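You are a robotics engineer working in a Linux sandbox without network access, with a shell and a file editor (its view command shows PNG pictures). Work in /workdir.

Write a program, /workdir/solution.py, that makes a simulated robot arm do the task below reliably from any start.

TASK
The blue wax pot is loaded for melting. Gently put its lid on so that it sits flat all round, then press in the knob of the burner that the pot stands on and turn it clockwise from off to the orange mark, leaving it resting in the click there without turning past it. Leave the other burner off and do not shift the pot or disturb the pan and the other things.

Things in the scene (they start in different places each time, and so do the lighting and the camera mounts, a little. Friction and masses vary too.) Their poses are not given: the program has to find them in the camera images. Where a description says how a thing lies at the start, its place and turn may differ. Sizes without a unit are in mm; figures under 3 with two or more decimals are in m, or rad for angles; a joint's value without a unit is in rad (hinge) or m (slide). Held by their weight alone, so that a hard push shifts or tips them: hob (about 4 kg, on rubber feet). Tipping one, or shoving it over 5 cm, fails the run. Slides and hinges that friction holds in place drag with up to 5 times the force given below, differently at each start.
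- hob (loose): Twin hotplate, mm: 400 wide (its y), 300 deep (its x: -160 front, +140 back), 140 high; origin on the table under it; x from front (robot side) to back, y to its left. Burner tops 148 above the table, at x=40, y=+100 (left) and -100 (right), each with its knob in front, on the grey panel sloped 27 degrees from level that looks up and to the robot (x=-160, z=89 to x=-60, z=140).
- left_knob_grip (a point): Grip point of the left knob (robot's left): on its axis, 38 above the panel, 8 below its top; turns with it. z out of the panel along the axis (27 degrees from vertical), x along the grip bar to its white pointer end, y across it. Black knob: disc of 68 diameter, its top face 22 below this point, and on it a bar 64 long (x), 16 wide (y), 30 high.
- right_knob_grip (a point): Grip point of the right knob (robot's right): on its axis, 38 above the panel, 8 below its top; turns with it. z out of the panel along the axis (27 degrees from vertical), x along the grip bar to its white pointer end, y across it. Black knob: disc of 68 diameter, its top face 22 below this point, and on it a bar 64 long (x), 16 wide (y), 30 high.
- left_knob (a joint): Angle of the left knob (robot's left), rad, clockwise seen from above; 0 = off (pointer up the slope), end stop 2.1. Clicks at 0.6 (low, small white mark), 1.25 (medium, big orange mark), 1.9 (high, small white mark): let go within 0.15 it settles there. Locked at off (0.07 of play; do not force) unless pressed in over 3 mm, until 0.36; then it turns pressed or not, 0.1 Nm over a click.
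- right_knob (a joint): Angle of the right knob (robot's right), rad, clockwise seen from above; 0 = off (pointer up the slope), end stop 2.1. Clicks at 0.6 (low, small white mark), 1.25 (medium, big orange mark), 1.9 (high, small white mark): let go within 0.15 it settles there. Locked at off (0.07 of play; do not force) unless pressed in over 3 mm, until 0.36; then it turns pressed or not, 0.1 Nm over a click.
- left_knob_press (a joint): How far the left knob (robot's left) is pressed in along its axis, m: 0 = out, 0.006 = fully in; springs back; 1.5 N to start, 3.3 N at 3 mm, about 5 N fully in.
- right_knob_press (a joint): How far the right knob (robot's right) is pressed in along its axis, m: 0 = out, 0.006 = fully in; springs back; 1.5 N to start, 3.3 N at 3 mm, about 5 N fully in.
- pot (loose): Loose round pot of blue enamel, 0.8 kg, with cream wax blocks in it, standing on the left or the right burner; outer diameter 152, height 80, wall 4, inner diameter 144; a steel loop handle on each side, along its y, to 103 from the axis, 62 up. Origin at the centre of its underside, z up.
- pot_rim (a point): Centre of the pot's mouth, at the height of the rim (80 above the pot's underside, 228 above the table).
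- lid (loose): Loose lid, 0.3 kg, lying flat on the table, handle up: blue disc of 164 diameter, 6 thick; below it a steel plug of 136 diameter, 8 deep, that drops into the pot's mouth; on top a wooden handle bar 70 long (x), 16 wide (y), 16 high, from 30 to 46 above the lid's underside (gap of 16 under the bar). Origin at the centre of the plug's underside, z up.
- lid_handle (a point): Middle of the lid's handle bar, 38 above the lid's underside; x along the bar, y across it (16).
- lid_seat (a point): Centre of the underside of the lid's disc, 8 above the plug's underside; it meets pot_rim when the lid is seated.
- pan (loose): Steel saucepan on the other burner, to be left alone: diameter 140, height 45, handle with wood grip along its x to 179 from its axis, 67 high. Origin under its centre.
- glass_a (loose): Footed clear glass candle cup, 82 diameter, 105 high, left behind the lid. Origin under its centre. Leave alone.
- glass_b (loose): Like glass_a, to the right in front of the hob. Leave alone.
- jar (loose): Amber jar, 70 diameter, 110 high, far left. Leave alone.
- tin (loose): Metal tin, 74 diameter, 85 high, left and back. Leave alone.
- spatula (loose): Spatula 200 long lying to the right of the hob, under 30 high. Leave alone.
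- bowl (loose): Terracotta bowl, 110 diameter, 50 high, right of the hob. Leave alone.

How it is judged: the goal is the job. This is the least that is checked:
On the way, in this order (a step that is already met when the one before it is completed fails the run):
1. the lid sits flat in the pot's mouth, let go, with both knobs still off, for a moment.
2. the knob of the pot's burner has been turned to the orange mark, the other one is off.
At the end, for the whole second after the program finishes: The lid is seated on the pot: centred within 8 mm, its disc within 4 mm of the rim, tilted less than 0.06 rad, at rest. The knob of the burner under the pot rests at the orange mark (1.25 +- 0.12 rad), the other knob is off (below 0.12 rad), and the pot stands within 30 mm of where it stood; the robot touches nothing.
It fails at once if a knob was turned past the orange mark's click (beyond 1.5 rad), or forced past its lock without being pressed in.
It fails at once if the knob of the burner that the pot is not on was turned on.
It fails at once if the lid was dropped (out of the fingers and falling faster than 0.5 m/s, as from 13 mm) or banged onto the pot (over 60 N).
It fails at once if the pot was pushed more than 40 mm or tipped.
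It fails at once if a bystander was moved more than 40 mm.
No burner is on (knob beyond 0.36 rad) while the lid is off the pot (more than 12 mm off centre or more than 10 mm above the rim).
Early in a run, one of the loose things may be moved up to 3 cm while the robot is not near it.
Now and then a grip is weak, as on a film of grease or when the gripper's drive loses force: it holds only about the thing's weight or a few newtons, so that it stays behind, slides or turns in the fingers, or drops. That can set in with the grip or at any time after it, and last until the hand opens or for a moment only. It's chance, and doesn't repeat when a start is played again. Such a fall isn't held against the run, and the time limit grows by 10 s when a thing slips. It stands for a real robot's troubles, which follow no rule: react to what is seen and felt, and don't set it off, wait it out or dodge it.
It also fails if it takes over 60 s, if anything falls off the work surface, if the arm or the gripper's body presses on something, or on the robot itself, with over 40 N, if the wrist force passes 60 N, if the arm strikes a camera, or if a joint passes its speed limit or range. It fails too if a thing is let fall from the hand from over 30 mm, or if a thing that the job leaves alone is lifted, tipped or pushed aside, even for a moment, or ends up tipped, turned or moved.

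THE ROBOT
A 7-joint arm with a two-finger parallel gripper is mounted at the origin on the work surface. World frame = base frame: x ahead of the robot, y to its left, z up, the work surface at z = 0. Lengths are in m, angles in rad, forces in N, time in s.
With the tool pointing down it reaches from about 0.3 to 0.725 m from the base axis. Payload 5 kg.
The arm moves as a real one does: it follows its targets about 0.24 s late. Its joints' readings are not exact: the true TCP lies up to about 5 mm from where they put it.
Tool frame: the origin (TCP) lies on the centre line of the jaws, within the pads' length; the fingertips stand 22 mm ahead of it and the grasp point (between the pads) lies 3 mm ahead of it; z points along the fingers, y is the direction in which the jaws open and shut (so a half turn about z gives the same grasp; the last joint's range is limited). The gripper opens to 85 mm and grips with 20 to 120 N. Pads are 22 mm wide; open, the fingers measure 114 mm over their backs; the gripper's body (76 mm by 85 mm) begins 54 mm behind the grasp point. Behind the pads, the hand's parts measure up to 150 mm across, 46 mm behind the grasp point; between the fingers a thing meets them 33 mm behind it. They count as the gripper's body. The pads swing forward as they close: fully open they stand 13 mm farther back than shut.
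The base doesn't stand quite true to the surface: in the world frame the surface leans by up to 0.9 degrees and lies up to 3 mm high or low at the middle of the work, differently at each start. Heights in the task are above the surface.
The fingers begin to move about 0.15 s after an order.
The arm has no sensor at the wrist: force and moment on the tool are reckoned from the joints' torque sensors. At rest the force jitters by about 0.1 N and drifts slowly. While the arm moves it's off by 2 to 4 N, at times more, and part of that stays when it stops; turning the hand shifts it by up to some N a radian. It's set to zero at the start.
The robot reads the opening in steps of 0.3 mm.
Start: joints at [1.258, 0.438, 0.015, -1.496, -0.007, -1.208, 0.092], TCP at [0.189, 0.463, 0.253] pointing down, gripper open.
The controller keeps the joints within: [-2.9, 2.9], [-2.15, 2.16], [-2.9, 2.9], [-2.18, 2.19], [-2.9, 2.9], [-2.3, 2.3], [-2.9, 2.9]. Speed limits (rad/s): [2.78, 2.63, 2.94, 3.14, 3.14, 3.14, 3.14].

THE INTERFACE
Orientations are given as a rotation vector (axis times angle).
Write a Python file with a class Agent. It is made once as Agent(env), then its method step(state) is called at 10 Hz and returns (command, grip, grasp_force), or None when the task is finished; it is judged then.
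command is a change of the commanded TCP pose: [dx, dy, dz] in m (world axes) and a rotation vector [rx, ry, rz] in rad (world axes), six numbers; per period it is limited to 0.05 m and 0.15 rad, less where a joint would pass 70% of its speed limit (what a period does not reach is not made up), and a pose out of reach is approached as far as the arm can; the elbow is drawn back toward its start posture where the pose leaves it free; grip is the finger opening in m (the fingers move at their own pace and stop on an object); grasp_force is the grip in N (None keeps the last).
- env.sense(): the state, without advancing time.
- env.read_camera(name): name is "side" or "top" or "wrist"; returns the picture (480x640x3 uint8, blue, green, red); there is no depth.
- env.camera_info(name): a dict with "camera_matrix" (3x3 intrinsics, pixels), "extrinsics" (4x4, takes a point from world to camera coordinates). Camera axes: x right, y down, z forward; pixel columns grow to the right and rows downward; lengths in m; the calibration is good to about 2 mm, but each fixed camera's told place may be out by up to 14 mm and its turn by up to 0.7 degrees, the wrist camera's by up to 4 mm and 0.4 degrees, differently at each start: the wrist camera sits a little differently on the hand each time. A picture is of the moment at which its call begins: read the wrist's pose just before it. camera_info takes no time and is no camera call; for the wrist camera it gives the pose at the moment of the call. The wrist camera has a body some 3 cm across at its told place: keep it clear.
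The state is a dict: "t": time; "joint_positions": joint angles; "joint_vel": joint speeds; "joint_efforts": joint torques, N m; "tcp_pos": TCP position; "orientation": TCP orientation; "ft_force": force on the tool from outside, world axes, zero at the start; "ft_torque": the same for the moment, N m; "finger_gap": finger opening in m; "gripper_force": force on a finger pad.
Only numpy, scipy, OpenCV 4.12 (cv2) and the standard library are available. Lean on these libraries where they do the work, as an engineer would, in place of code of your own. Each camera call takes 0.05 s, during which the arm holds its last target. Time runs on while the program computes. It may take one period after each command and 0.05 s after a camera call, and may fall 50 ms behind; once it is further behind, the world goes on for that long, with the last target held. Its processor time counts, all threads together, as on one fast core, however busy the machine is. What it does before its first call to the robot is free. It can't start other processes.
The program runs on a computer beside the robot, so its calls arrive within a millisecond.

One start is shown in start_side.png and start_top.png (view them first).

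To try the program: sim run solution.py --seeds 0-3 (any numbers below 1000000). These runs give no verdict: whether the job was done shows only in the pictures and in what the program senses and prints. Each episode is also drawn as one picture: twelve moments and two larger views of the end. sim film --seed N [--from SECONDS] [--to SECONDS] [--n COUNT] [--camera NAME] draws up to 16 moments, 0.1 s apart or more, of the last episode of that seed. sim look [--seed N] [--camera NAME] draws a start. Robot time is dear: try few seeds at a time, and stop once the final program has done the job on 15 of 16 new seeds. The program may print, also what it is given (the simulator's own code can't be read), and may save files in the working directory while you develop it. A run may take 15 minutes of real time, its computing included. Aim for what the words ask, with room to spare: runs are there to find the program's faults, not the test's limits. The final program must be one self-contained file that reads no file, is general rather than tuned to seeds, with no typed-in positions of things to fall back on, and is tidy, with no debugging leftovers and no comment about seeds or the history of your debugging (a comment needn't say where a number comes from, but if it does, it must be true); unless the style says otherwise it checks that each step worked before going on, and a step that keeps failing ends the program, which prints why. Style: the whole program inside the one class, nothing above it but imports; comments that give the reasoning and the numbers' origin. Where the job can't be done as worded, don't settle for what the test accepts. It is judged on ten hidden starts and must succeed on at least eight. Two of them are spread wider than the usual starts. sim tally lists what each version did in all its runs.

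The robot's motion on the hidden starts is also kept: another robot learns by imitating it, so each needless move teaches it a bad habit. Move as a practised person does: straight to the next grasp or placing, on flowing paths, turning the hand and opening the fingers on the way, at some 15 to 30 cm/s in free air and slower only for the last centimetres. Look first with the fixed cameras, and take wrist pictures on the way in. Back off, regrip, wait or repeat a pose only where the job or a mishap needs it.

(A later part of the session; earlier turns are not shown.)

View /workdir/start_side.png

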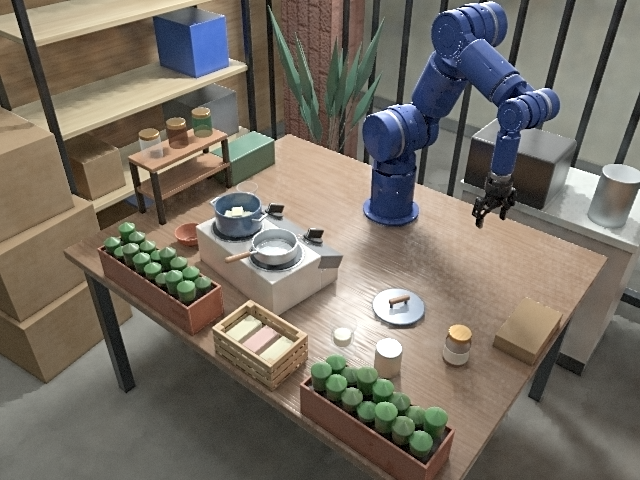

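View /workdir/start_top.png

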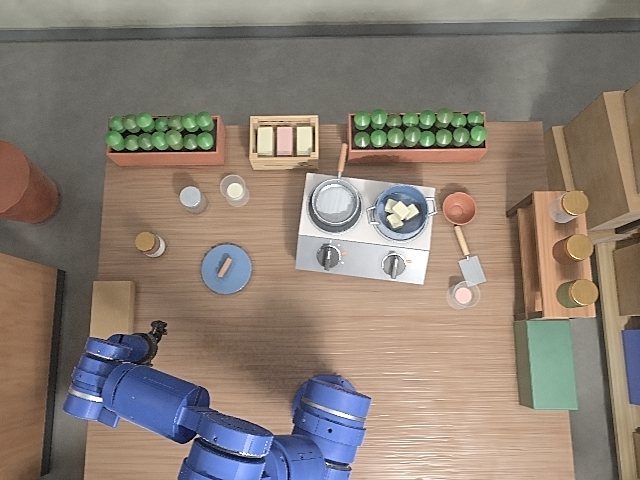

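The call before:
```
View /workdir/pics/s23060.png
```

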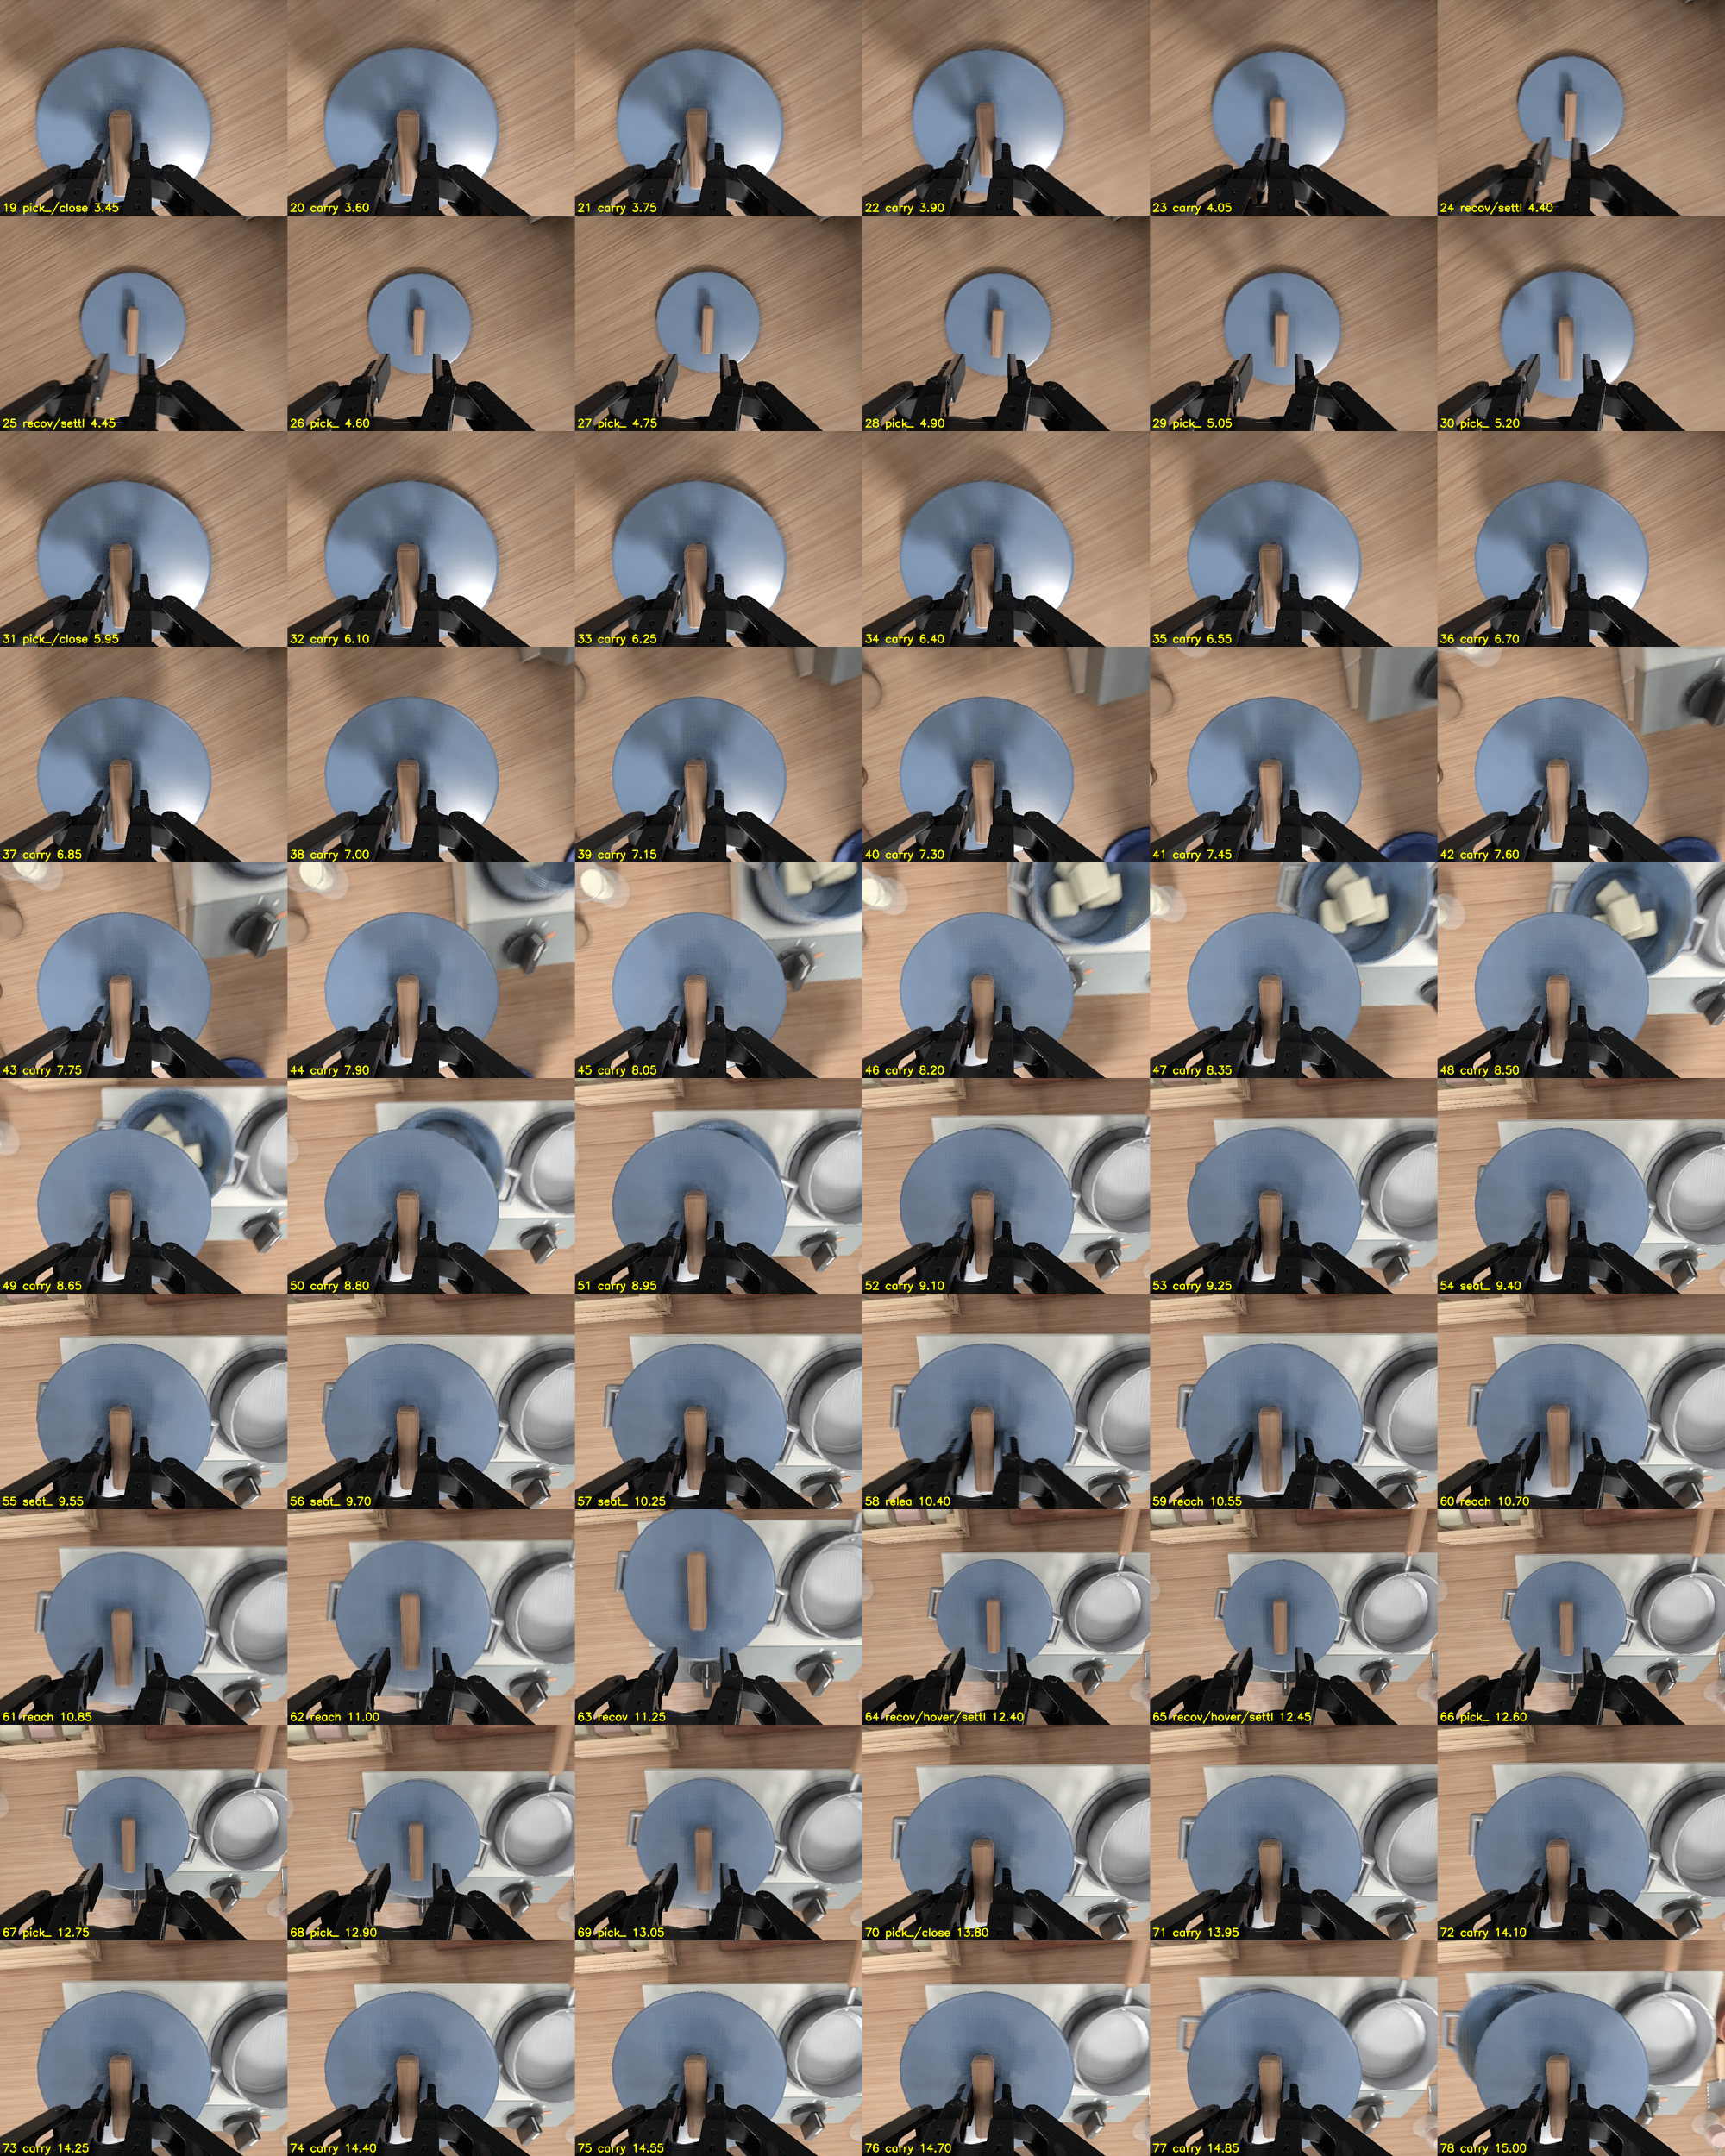

